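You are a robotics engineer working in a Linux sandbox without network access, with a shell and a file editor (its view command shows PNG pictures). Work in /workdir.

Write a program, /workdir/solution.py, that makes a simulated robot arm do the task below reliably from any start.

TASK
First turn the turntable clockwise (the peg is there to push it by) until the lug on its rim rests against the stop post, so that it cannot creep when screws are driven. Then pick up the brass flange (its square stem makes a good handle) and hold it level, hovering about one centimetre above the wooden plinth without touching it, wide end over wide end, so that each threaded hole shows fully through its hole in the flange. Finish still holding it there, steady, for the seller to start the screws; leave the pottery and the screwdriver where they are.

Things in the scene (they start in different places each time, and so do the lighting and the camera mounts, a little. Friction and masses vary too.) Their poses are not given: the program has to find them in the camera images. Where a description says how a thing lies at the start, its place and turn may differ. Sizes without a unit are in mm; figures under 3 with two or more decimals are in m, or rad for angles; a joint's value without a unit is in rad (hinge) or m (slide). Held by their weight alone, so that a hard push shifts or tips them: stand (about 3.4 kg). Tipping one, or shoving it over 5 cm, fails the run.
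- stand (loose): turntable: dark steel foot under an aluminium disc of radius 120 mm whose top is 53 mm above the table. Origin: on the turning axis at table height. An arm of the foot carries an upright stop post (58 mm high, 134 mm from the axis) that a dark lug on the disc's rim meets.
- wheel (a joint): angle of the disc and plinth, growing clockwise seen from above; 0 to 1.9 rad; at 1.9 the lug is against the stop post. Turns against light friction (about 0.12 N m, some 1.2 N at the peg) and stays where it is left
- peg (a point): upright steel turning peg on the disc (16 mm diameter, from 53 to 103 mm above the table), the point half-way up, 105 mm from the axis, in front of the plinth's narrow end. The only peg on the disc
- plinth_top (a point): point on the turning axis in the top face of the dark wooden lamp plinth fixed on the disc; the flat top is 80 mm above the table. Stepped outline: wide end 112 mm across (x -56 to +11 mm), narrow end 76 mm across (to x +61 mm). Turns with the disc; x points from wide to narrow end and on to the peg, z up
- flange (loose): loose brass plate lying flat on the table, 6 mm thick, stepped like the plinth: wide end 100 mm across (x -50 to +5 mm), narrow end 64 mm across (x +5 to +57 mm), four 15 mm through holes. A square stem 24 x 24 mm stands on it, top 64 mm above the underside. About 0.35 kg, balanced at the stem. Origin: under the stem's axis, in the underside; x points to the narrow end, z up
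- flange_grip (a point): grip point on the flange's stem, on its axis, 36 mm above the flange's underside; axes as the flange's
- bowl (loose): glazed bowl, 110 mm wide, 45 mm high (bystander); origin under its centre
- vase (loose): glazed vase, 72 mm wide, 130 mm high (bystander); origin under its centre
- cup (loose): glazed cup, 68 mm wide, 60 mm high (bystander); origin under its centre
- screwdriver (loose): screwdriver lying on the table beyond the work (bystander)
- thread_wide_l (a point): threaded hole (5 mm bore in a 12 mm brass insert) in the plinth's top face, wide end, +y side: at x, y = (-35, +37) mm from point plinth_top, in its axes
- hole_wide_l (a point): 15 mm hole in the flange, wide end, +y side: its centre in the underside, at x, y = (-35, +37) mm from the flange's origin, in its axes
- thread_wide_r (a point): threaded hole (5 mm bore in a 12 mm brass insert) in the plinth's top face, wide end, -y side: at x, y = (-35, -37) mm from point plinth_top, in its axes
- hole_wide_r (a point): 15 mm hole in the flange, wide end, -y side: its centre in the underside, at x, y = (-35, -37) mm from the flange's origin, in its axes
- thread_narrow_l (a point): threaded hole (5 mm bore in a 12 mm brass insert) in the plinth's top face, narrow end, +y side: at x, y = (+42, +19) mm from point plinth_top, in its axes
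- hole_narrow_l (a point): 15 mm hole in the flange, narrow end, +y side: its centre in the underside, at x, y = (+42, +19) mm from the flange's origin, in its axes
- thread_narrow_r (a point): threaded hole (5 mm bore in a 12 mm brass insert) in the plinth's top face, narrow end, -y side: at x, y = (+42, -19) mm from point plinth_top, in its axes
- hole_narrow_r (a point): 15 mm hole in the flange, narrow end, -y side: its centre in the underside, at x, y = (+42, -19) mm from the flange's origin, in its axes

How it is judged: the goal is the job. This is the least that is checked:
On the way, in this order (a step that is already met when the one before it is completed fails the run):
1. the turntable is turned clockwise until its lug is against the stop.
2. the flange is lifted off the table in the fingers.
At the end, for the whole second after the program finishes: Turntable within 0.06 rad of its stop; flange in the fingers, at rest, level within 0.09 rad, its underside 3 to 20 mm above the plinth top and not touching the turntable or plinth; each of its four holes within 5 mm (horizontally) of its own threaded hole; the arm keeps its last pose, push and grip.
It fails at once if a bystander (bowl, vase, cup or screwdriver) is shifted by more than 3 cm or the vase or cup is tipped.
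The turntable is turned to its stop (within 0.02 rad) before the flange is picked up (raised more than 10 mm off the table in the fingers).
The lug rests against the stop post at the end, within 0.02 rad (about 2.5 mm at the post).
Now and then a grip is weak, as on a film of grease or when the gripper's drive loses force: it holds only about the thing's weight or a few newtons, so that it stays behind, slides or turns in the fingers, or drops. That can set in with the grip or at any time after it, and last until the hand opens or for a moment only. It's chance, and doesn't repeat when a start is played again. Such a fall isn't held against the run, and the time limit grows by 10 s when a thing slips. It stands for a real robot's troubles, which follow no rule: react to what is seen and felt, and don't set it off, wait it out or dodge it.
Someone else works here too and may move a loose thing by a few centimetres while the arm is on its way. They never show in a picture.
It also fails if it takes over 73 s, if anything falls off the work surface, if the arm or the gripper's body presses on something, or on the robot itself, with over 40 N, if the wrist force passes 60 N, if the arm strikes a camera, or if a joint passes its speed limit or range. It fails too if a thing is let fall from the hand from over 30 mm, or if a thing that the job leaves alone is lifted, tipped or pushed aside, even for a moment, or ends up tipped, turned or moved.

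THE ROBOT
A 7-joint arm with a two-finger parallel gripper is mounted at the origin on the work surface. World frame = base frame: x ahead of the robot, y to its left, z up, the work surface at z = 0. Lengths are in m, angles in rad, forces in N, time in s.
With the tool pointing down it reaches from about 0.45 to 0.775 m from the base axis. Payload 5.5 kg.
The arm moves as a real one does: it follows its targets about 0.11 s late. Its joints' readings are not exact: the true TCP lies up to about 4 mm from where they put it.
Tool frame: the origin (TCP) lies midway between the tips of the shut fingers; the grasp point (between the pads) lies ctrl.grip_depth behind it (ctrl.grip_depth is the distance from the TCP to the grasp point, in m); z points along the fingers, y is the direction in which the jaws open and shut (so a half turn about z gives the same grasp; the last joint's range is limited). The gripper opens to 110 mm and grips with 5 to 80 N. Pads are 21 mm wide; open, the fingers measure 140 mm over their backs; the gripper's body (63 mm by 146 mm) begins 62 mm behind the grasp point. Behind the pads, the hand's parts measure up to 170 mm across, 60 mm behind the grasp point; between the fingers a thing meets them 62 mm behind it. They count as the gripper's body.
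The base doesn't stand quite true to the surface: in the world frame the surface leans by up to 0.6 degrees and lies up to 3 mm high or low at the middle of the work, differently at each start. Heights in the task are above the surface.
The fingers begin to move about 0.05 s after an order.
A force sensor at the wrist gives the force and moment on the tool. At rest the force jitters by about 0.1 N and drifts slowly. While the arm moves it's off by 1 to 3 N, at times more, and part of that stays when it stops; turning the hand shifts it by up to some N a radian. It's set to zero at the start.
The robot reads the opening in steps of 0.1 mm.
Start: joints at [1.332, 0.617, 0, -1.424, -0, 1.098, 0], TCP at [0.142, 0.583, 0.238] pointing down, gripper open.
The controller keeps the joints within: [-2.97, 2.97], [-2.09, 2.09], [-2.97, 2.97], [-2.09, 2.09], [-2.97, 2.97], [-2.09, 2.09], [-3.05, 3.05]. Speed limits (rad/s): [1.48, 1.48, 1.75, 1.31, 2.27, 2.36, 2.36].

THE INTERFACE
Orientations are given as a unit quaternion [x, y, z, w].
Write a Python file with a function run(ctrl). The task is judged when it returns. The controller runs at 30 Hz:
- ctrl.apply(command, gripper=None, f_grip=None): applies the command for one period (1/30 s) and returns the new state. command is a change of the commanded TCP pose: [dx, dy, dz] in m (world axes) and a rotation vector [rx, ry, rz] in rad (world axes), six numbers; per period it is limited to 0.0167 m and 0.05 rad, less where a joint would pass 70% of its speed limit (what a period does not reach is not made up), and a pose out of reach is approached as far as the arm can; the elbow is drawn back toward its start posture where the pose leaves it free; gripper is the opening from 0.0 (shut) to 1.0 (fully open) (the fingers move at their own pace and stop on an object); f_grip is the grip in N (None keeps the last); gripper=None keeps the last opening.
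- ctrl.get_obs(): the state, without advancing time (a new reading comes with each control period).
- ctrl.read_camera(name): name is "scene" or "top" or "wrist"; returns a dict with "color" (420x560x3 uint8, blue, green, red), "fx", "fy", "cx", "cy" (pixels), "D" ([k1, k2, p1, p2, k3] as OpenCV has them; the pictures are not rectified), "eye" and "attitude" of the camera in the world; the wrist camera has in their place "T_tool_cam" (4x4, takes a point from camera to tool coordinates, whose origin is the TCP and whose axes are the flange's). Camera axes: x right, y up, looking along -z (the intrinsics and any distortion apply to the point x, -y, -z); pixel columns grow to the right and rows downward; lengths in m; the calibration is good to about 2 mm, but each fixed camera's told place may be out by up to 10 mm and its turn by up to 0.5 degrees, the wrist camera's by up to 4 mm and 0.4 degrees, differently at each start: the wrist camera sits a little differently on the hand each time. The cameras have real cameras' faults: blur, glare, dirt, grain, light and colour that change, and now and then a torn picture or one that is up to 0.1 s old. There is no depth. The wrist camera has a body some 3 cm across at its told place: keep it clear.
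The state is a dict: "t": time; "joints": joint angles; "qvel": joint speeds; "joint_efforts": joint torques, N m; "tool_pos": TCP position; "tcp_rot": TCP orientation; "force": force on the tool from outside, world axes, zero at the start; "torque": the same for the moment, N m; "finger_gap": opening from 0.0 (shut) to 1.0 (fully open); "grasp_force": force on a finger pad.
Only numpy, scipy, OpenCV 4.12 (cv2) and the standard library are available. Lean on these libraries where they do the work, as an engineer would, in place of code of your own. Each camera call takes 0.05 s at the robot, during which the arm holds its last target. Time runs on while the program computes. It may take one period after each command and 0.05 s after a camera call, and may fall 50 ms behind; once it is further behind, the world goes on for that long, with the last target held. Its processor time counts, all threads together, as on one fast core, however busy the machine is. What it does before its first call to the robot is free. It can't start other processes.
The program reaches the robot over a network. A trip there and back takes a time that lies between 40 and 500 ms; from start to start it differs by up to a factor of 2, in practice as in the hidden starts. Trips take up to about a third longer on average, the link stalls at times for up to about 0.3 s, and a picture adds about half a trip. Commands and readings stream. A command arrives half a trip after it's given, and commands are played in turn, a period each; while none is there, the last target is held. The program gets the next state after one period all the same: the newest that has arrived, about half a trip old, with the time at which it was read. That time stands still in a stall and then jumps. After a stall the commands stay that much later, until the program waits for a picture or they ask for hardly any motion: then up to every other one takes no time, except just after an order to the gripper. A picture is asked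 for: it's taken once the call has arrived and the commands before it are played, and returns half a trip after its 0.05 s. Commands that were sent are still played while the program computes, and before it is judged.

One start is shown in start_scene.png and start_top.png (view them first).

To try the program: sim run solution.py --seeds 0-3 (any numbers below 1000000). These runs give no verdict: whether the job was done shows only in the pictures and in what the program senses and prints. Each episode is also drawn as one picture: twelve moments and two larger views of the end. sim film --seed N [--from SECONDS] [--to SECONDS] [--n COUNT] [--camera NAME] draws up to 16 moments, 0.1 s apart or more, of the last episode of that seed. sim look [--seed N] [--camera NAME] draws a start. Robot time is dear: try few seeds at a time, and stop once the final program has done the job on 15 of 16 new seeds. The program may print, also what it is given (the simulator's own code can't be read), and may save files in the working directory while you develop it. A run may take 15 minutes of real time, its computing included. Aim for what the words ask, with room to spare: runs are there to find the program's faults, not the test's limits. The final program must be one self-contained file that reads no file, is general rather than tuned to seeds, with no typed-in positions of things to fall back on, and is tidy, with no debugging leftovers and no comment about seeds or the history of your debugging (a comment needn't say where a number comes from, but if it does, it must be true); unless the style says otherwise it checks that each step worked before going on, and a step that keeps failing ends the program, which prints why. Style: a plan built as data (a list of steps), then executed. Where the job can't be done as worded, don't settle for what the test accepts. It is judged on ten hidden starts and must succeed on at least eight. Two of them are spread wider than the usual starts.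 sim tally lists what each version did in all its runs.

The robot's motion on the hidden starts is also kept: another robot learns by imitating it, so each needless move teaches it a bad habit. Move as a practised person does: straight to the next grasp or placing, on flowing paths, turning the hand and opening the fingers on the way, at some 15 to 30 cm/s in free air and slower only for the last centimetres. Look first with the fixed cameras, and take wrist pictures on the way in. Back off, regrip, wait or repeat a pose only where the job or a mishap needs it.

View /workdir/start_scene.png

View /workdir/start_top.png

```bash
cd /workdir; ls -la; sim --help; sim run --help; sim look --help; sim film --help; nproc; python3 -V; python3 -c "import matplotlib; print(1)"
```

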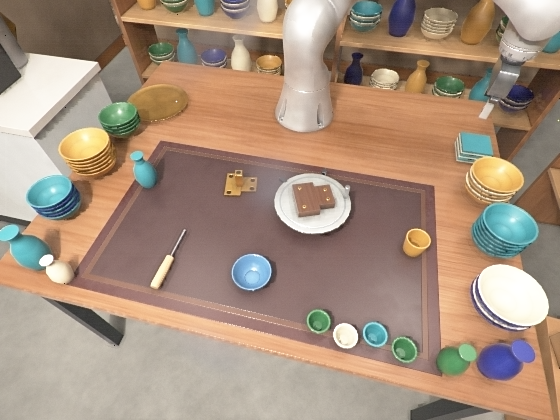

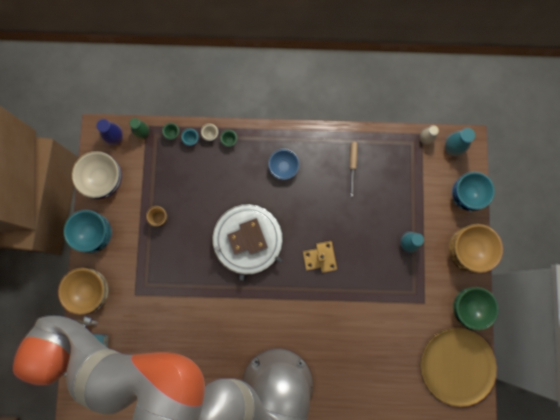

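```text
total 568
drwxr-xr-x  3 agent agent   4096 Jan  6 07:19 .
drwxr-xr-x 23 root  root    4096 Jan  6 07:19 ..
drwxr-xr-x  2 agent agent   4096 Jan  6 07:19 pics
-rw-r--r--  1 agent agent 348956 Jan  1  1970 start_scene.png
-rw-r--r--  1 agent agent 215527 Jan  1  1970 start_top.png
usage: sim [-h] {run,look,film,tally} ...

positional arguments:
  {run,look,film,tally}

options:
  -h, --help            show this help message and exit
usage: sim run [-h] [--seeds SEEDS] [--film] program

positional arguments:
  program

options:
  -h, --help     show this help message and exit
  --seeds SEEDS
  --film
usage: sim look [-h] [--seed SEED] [--camera CAMERA]

options:
  -h, --help       show this help message and exit
  --seed SEED
  --camera CAMERA
usage: sim film [-h] [--seed SEED] [--from START] [--to STOP] [--n N]
                [--camera CAMERA]

options:
  -h, --help       show this help message and exit
  --seed SEED
  --from START
  --to STOP
  --n N
  --camera CAMERA
4
Python 3.13.15
Traceback (most recent call last):
  File "<string>", line 1, in <module>
    import matplotlib; print(1)
    ^^^^^^^^^^^^^^^^^
ModuleNotFoundError: No module named 'matplotlib'
```

```bash
cd /workdir; for s in 0 1 2 3; do for c in scene top wrist; do sim look --seed $s --camera $c; done; done; ls pics; sim tally
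```

```text
picture: /workdir/pics/look_1.png
picture: /workdir/pics/look_2.png
picture: /workdir/pics/look_3.png
picture: /workdir/pics/look_4.png
picture: /workdir/pics/look_5.png
picture: /workdir/pics/look_6.png
picture: /workdir/pics/look_7.png
picture: /workdir/pics/look_8.png
picture: /workdir/pics/look_9.png
picture: /workdir/pics/look_10.png
picture: /workdir/pics/look_11.png
picture: /workdir/pics/look_12.png
look_1.png
look_10.png
look_11.png
look_12.png
look_2.png
look_3.png
look_4.png
look_5.png
look_6.png
look_7.png
look_8.png
look_9.png
no runs yet
```

```bash
cd /workdir; python3 -c "
import cv2,numpy as np
im=[cv2.imread(f'pics/look_{i}.png') for i in range(1,13)]
print([i.shape for i in im])
cv2.imwrite('m.png',np.vstack([np.hstack(im[3*k:3*k+3]) for k in range(4)]))"
```

View /workdir/m.png

```text
[(420, 560, 3), (420, 560, 3), (420, 560, 3), (420, 560, 3), (420, 560, 3), (420, 560, 3), (420, 560, 3), (420, 560, 3), (420, 560, 3), (420, 560, 3), (420, 560, 3), (420, 560, 3)]
```

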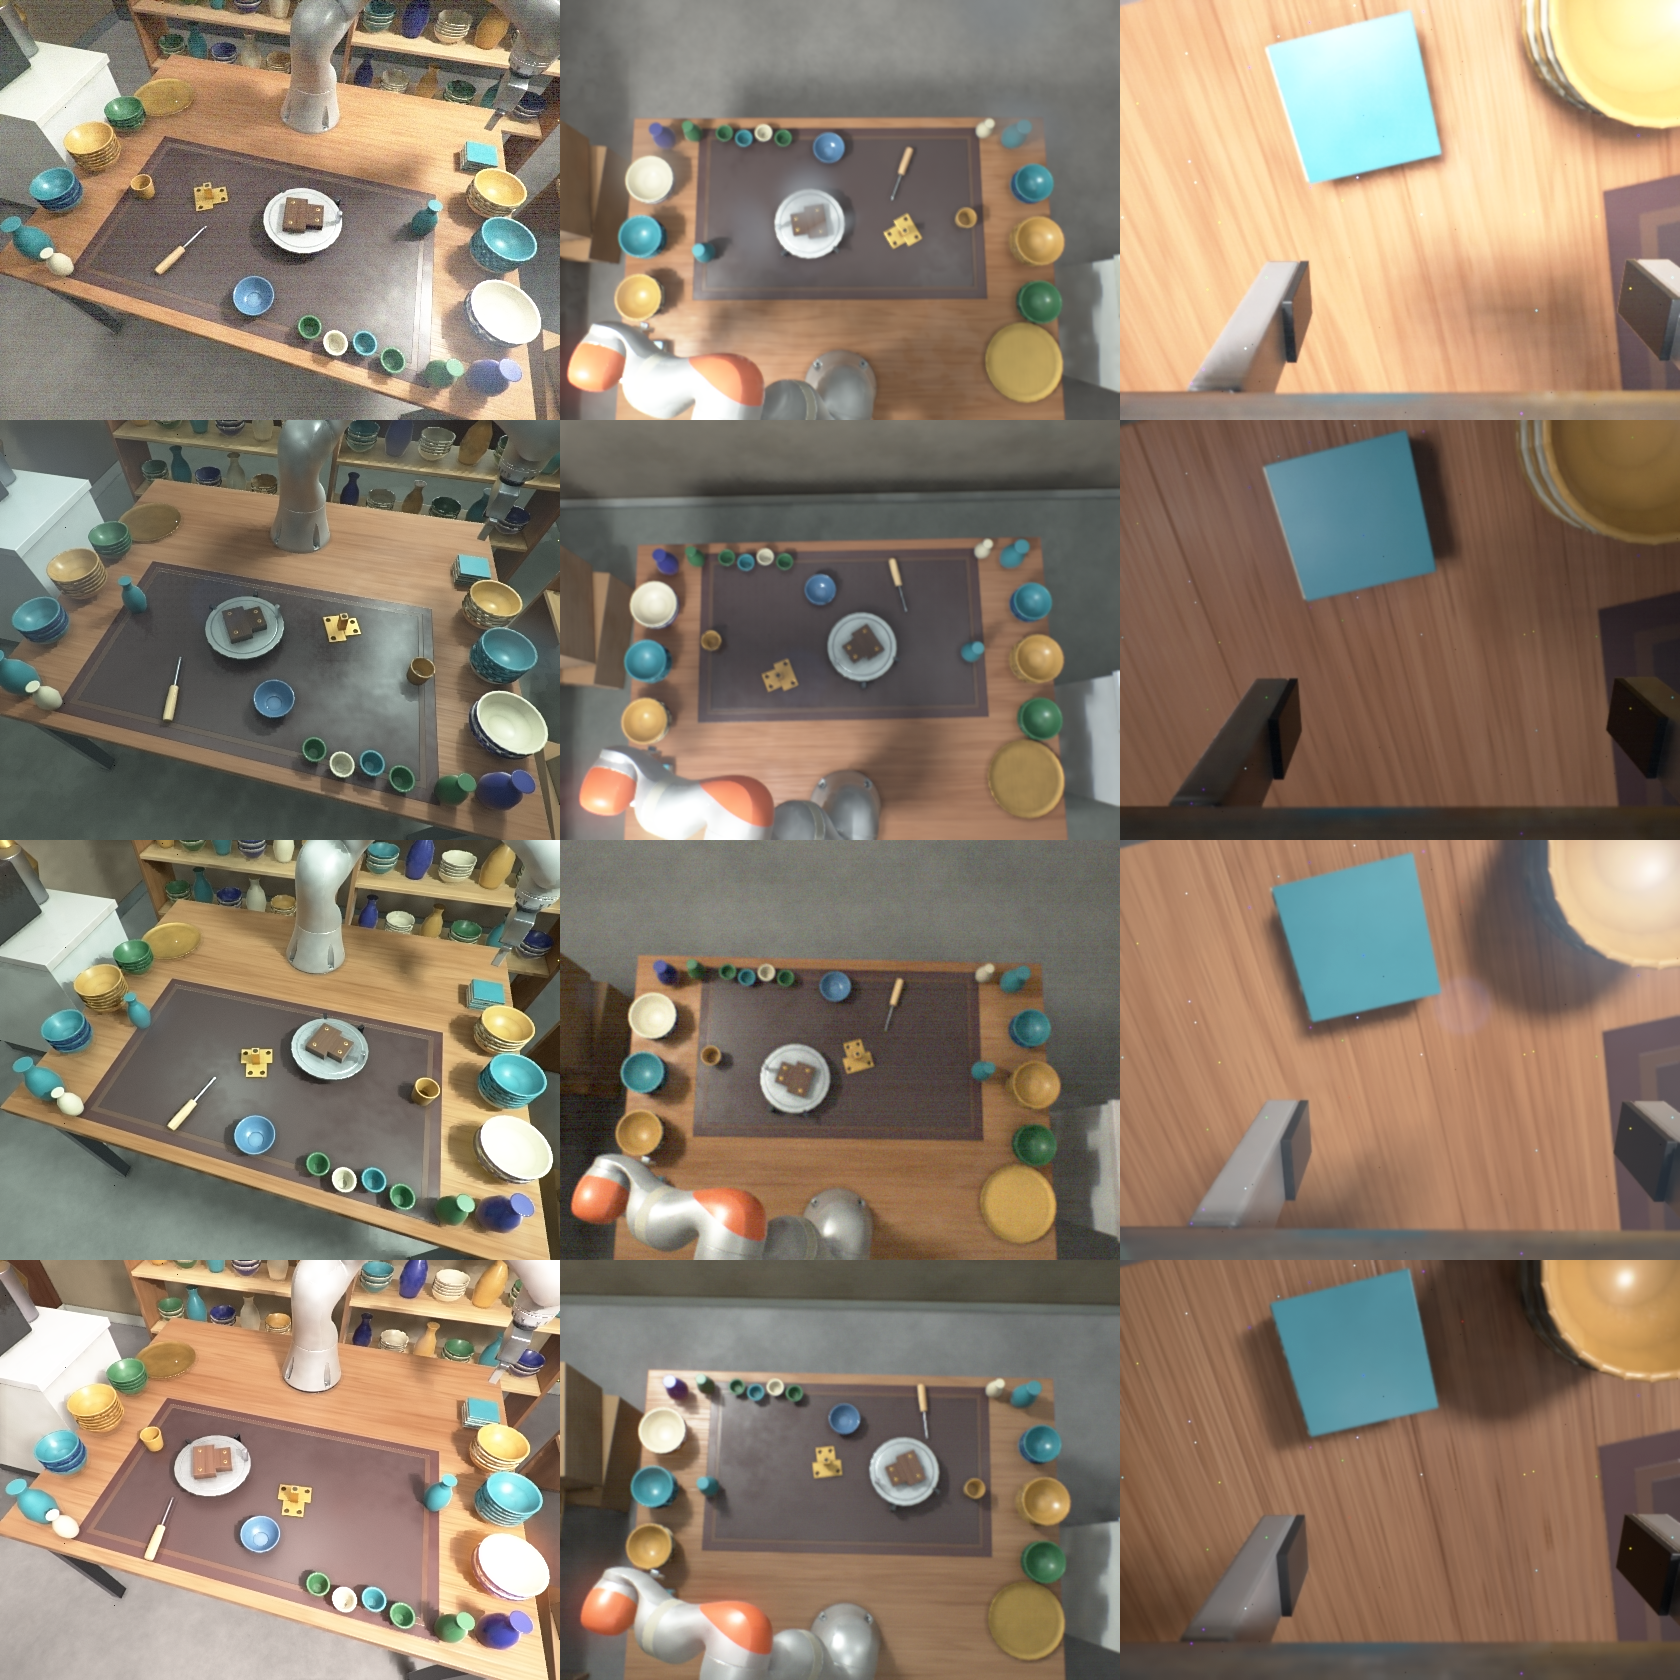

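```bash
cd /workdir; mkdir -p data; cat > probe.py <<'E'
import pickle,numpy as np,time,os
def run(ctrl):
    np.set_printoptions(precision=4,suppress=True)
    o=ctrl.get_obs(); print(o, ctrl.grip_depth, [a for a in dir(ctrl) if a[0]!='_'])
    d={'obs':o}
    for n in ['scene','top','wrist']:
        c=ctrl.read_camera(n); d[n]=c
        print(n,{k:v for k,v in c.items() if k!='color'},ctrl.get_obs()['t'])
    k=len(os.listdir('/workdir/data'))
    pickle.dump(d,open(f'/workdir/data/start_{k}.pkl','wb'))
E
sim run probe.py --seeds 0-1; ls data
```

```text
seed 0: ran (1.67 s)
  peaks (forces smoothed over 0.04 s; joint_speed as a share of its limit): {'wrist_N': 0.03, 'joint_speed': 0.0}
  printed:
    {'t': 0.0, 'joints': array([ 1.332 ,  0.6173,  0.    , -1.4244, -0.    ,  1.0983,  0.    ]), 'qvel': array([-0.0007, -0.0001, -0.0007,  0.0003,  0.0003,  0.0012,  0.0002]), 'joint_efforts': array([ -0.1202, -60.4504,  -0.5781,  24.5715,  -0.6436,   0.026 ,
             0.0185]), 'tool_pos': array([0.1419, 0.583 , 0.2375]), 'tcp_rot': array([-0.6178,  0.7863,  0.0005,  0.0006]), 'force': array([0., 0., 0.]), 'torque': array([-0.0014, -0.0009, -0.0022]), 'grasp_force': 0.0, 'finger_gap': 0.9997556561085973} 0.0125 ['PlanningError', 'apply', 'get_obs', 'grip_depth', 'read_camera']
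    scene {'fx': 335.42249999999996, 'fy': 335.1425, 'cx': 276.02625, 'cy': 216.99, 'D': array([0., 0., 0., 0., 0.]), 'eye': array([1.1264, 0.1778, 0.9062]), 'attitude': array([0.1843, 0.2339, 0.7651, 0.5709])} 0.1
    top {'fx': 532.2566666666668, 'fy': 531.6966666666667, 'cx': 275.9533333333333, 'cy': 212.25333333333336, 'D': array([0., 0., 0., 0., 0.]), 'eye': array([0.2893, 0.0059, 1.8701]), 'attitude': array([-0.06  ,  0.0568,  0.7084, -0.7009])} 0.2083
    wrist {'fx': 432.41625, 'fy': 432.41625, 'cx': 276.805, 'cy': 189.98749999999998, 'D': array([0., 0., 0., 0., 0.]), 'T_tool_cam': array([[-0.0008, -0.9558, -0.2939, -0.0758],
           [-1.    ,  0.0011, -0.0007,  0.023 ],
           [ 0.001 ,  0.2939, -0.9558, -0.138 ],
           [ 0.    ,  0.    ,  0.    ,  1.    ]])} 0.35
seed 1: ran (1.69 s)
  peaks (forces smoothed over 0.04 s; joint_speed as a share of its limit): {'wrist_N': 0.03, 'joint_speed': 0.0}
  printed:
    {'t': 0.0, 'joints': array([ 1.332 ,  0.6173,  0.    , -1.4244,  0.    ,  1.0983, -0.    ]), 'qvel': array([-0.0005,  0.0001,  0.0008,  0.0003,  0.0007, -0.0003,  0.0003]), 'joint_efforts': array([ -0.5054, -60.1632,  -0.7519,  24.7207,  -0.6477,   0.0071,
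             0.0182]), 'tool_pos': array([0.1419, 0.583 , 0.2375]), 'tcp_rot': array([-0.6178,  0.7863,  0.0005,  0.0006]), 'force': array([0., 0., 0.]), 'torque': array([ 0.0021, -0.0049,  0.0015]), 'grasp_force': 0.0, 'finger_gap': 0.9997556561085973} 0.0125 ['PlanningError', 'apply', 'get_obs', 'grip_depth', 'read_camera']
    scene {'fx': 335.42249999999996, 'fy': 335.1425, 'cx': 276.02625, 'cy': 216.99, 'D': array([0., 0., 0., 0., 0.]), 'eye': array([1.1379, 0.1631, 0.8557]), 'attitude': array([0.1941, 0.2384, 0.7474, 0.589 ])} 0.1083
    top {'fx': 532.2566666666668, 'fy': 531.6966666666667, 'cx': 275.9533333333333, 'cy': 212.25333333333336, 'D': array([0., 0., 0., 0., 0.]), 'eye': array([0.2821, 0.0294, 1.8878]), 'attitude': array([-0.0596,  0.0553,  0.7119, -0.6975])} 0.2333
    wrist {'fx': 432.41625, 'fy': 432.41625, 'cx': 276.805, 'cy': 189.98749999999998, 'D': array([0., 0., 0., 0., 0.]), 'T_tool_cam': array([[-0.0008, -0.9558, -0.2939, -0.0758],
           [-1.    ,  0.0011, -0.0007,  0.023 ],
           [ 0.001 ,  0.2939, -0.9558, -0.138 ],
           [ 0.    ,  0.    ,  0.    ,  1.    ]])} 0.3667
2 run
start_0.pkl
start_1.pkl
```

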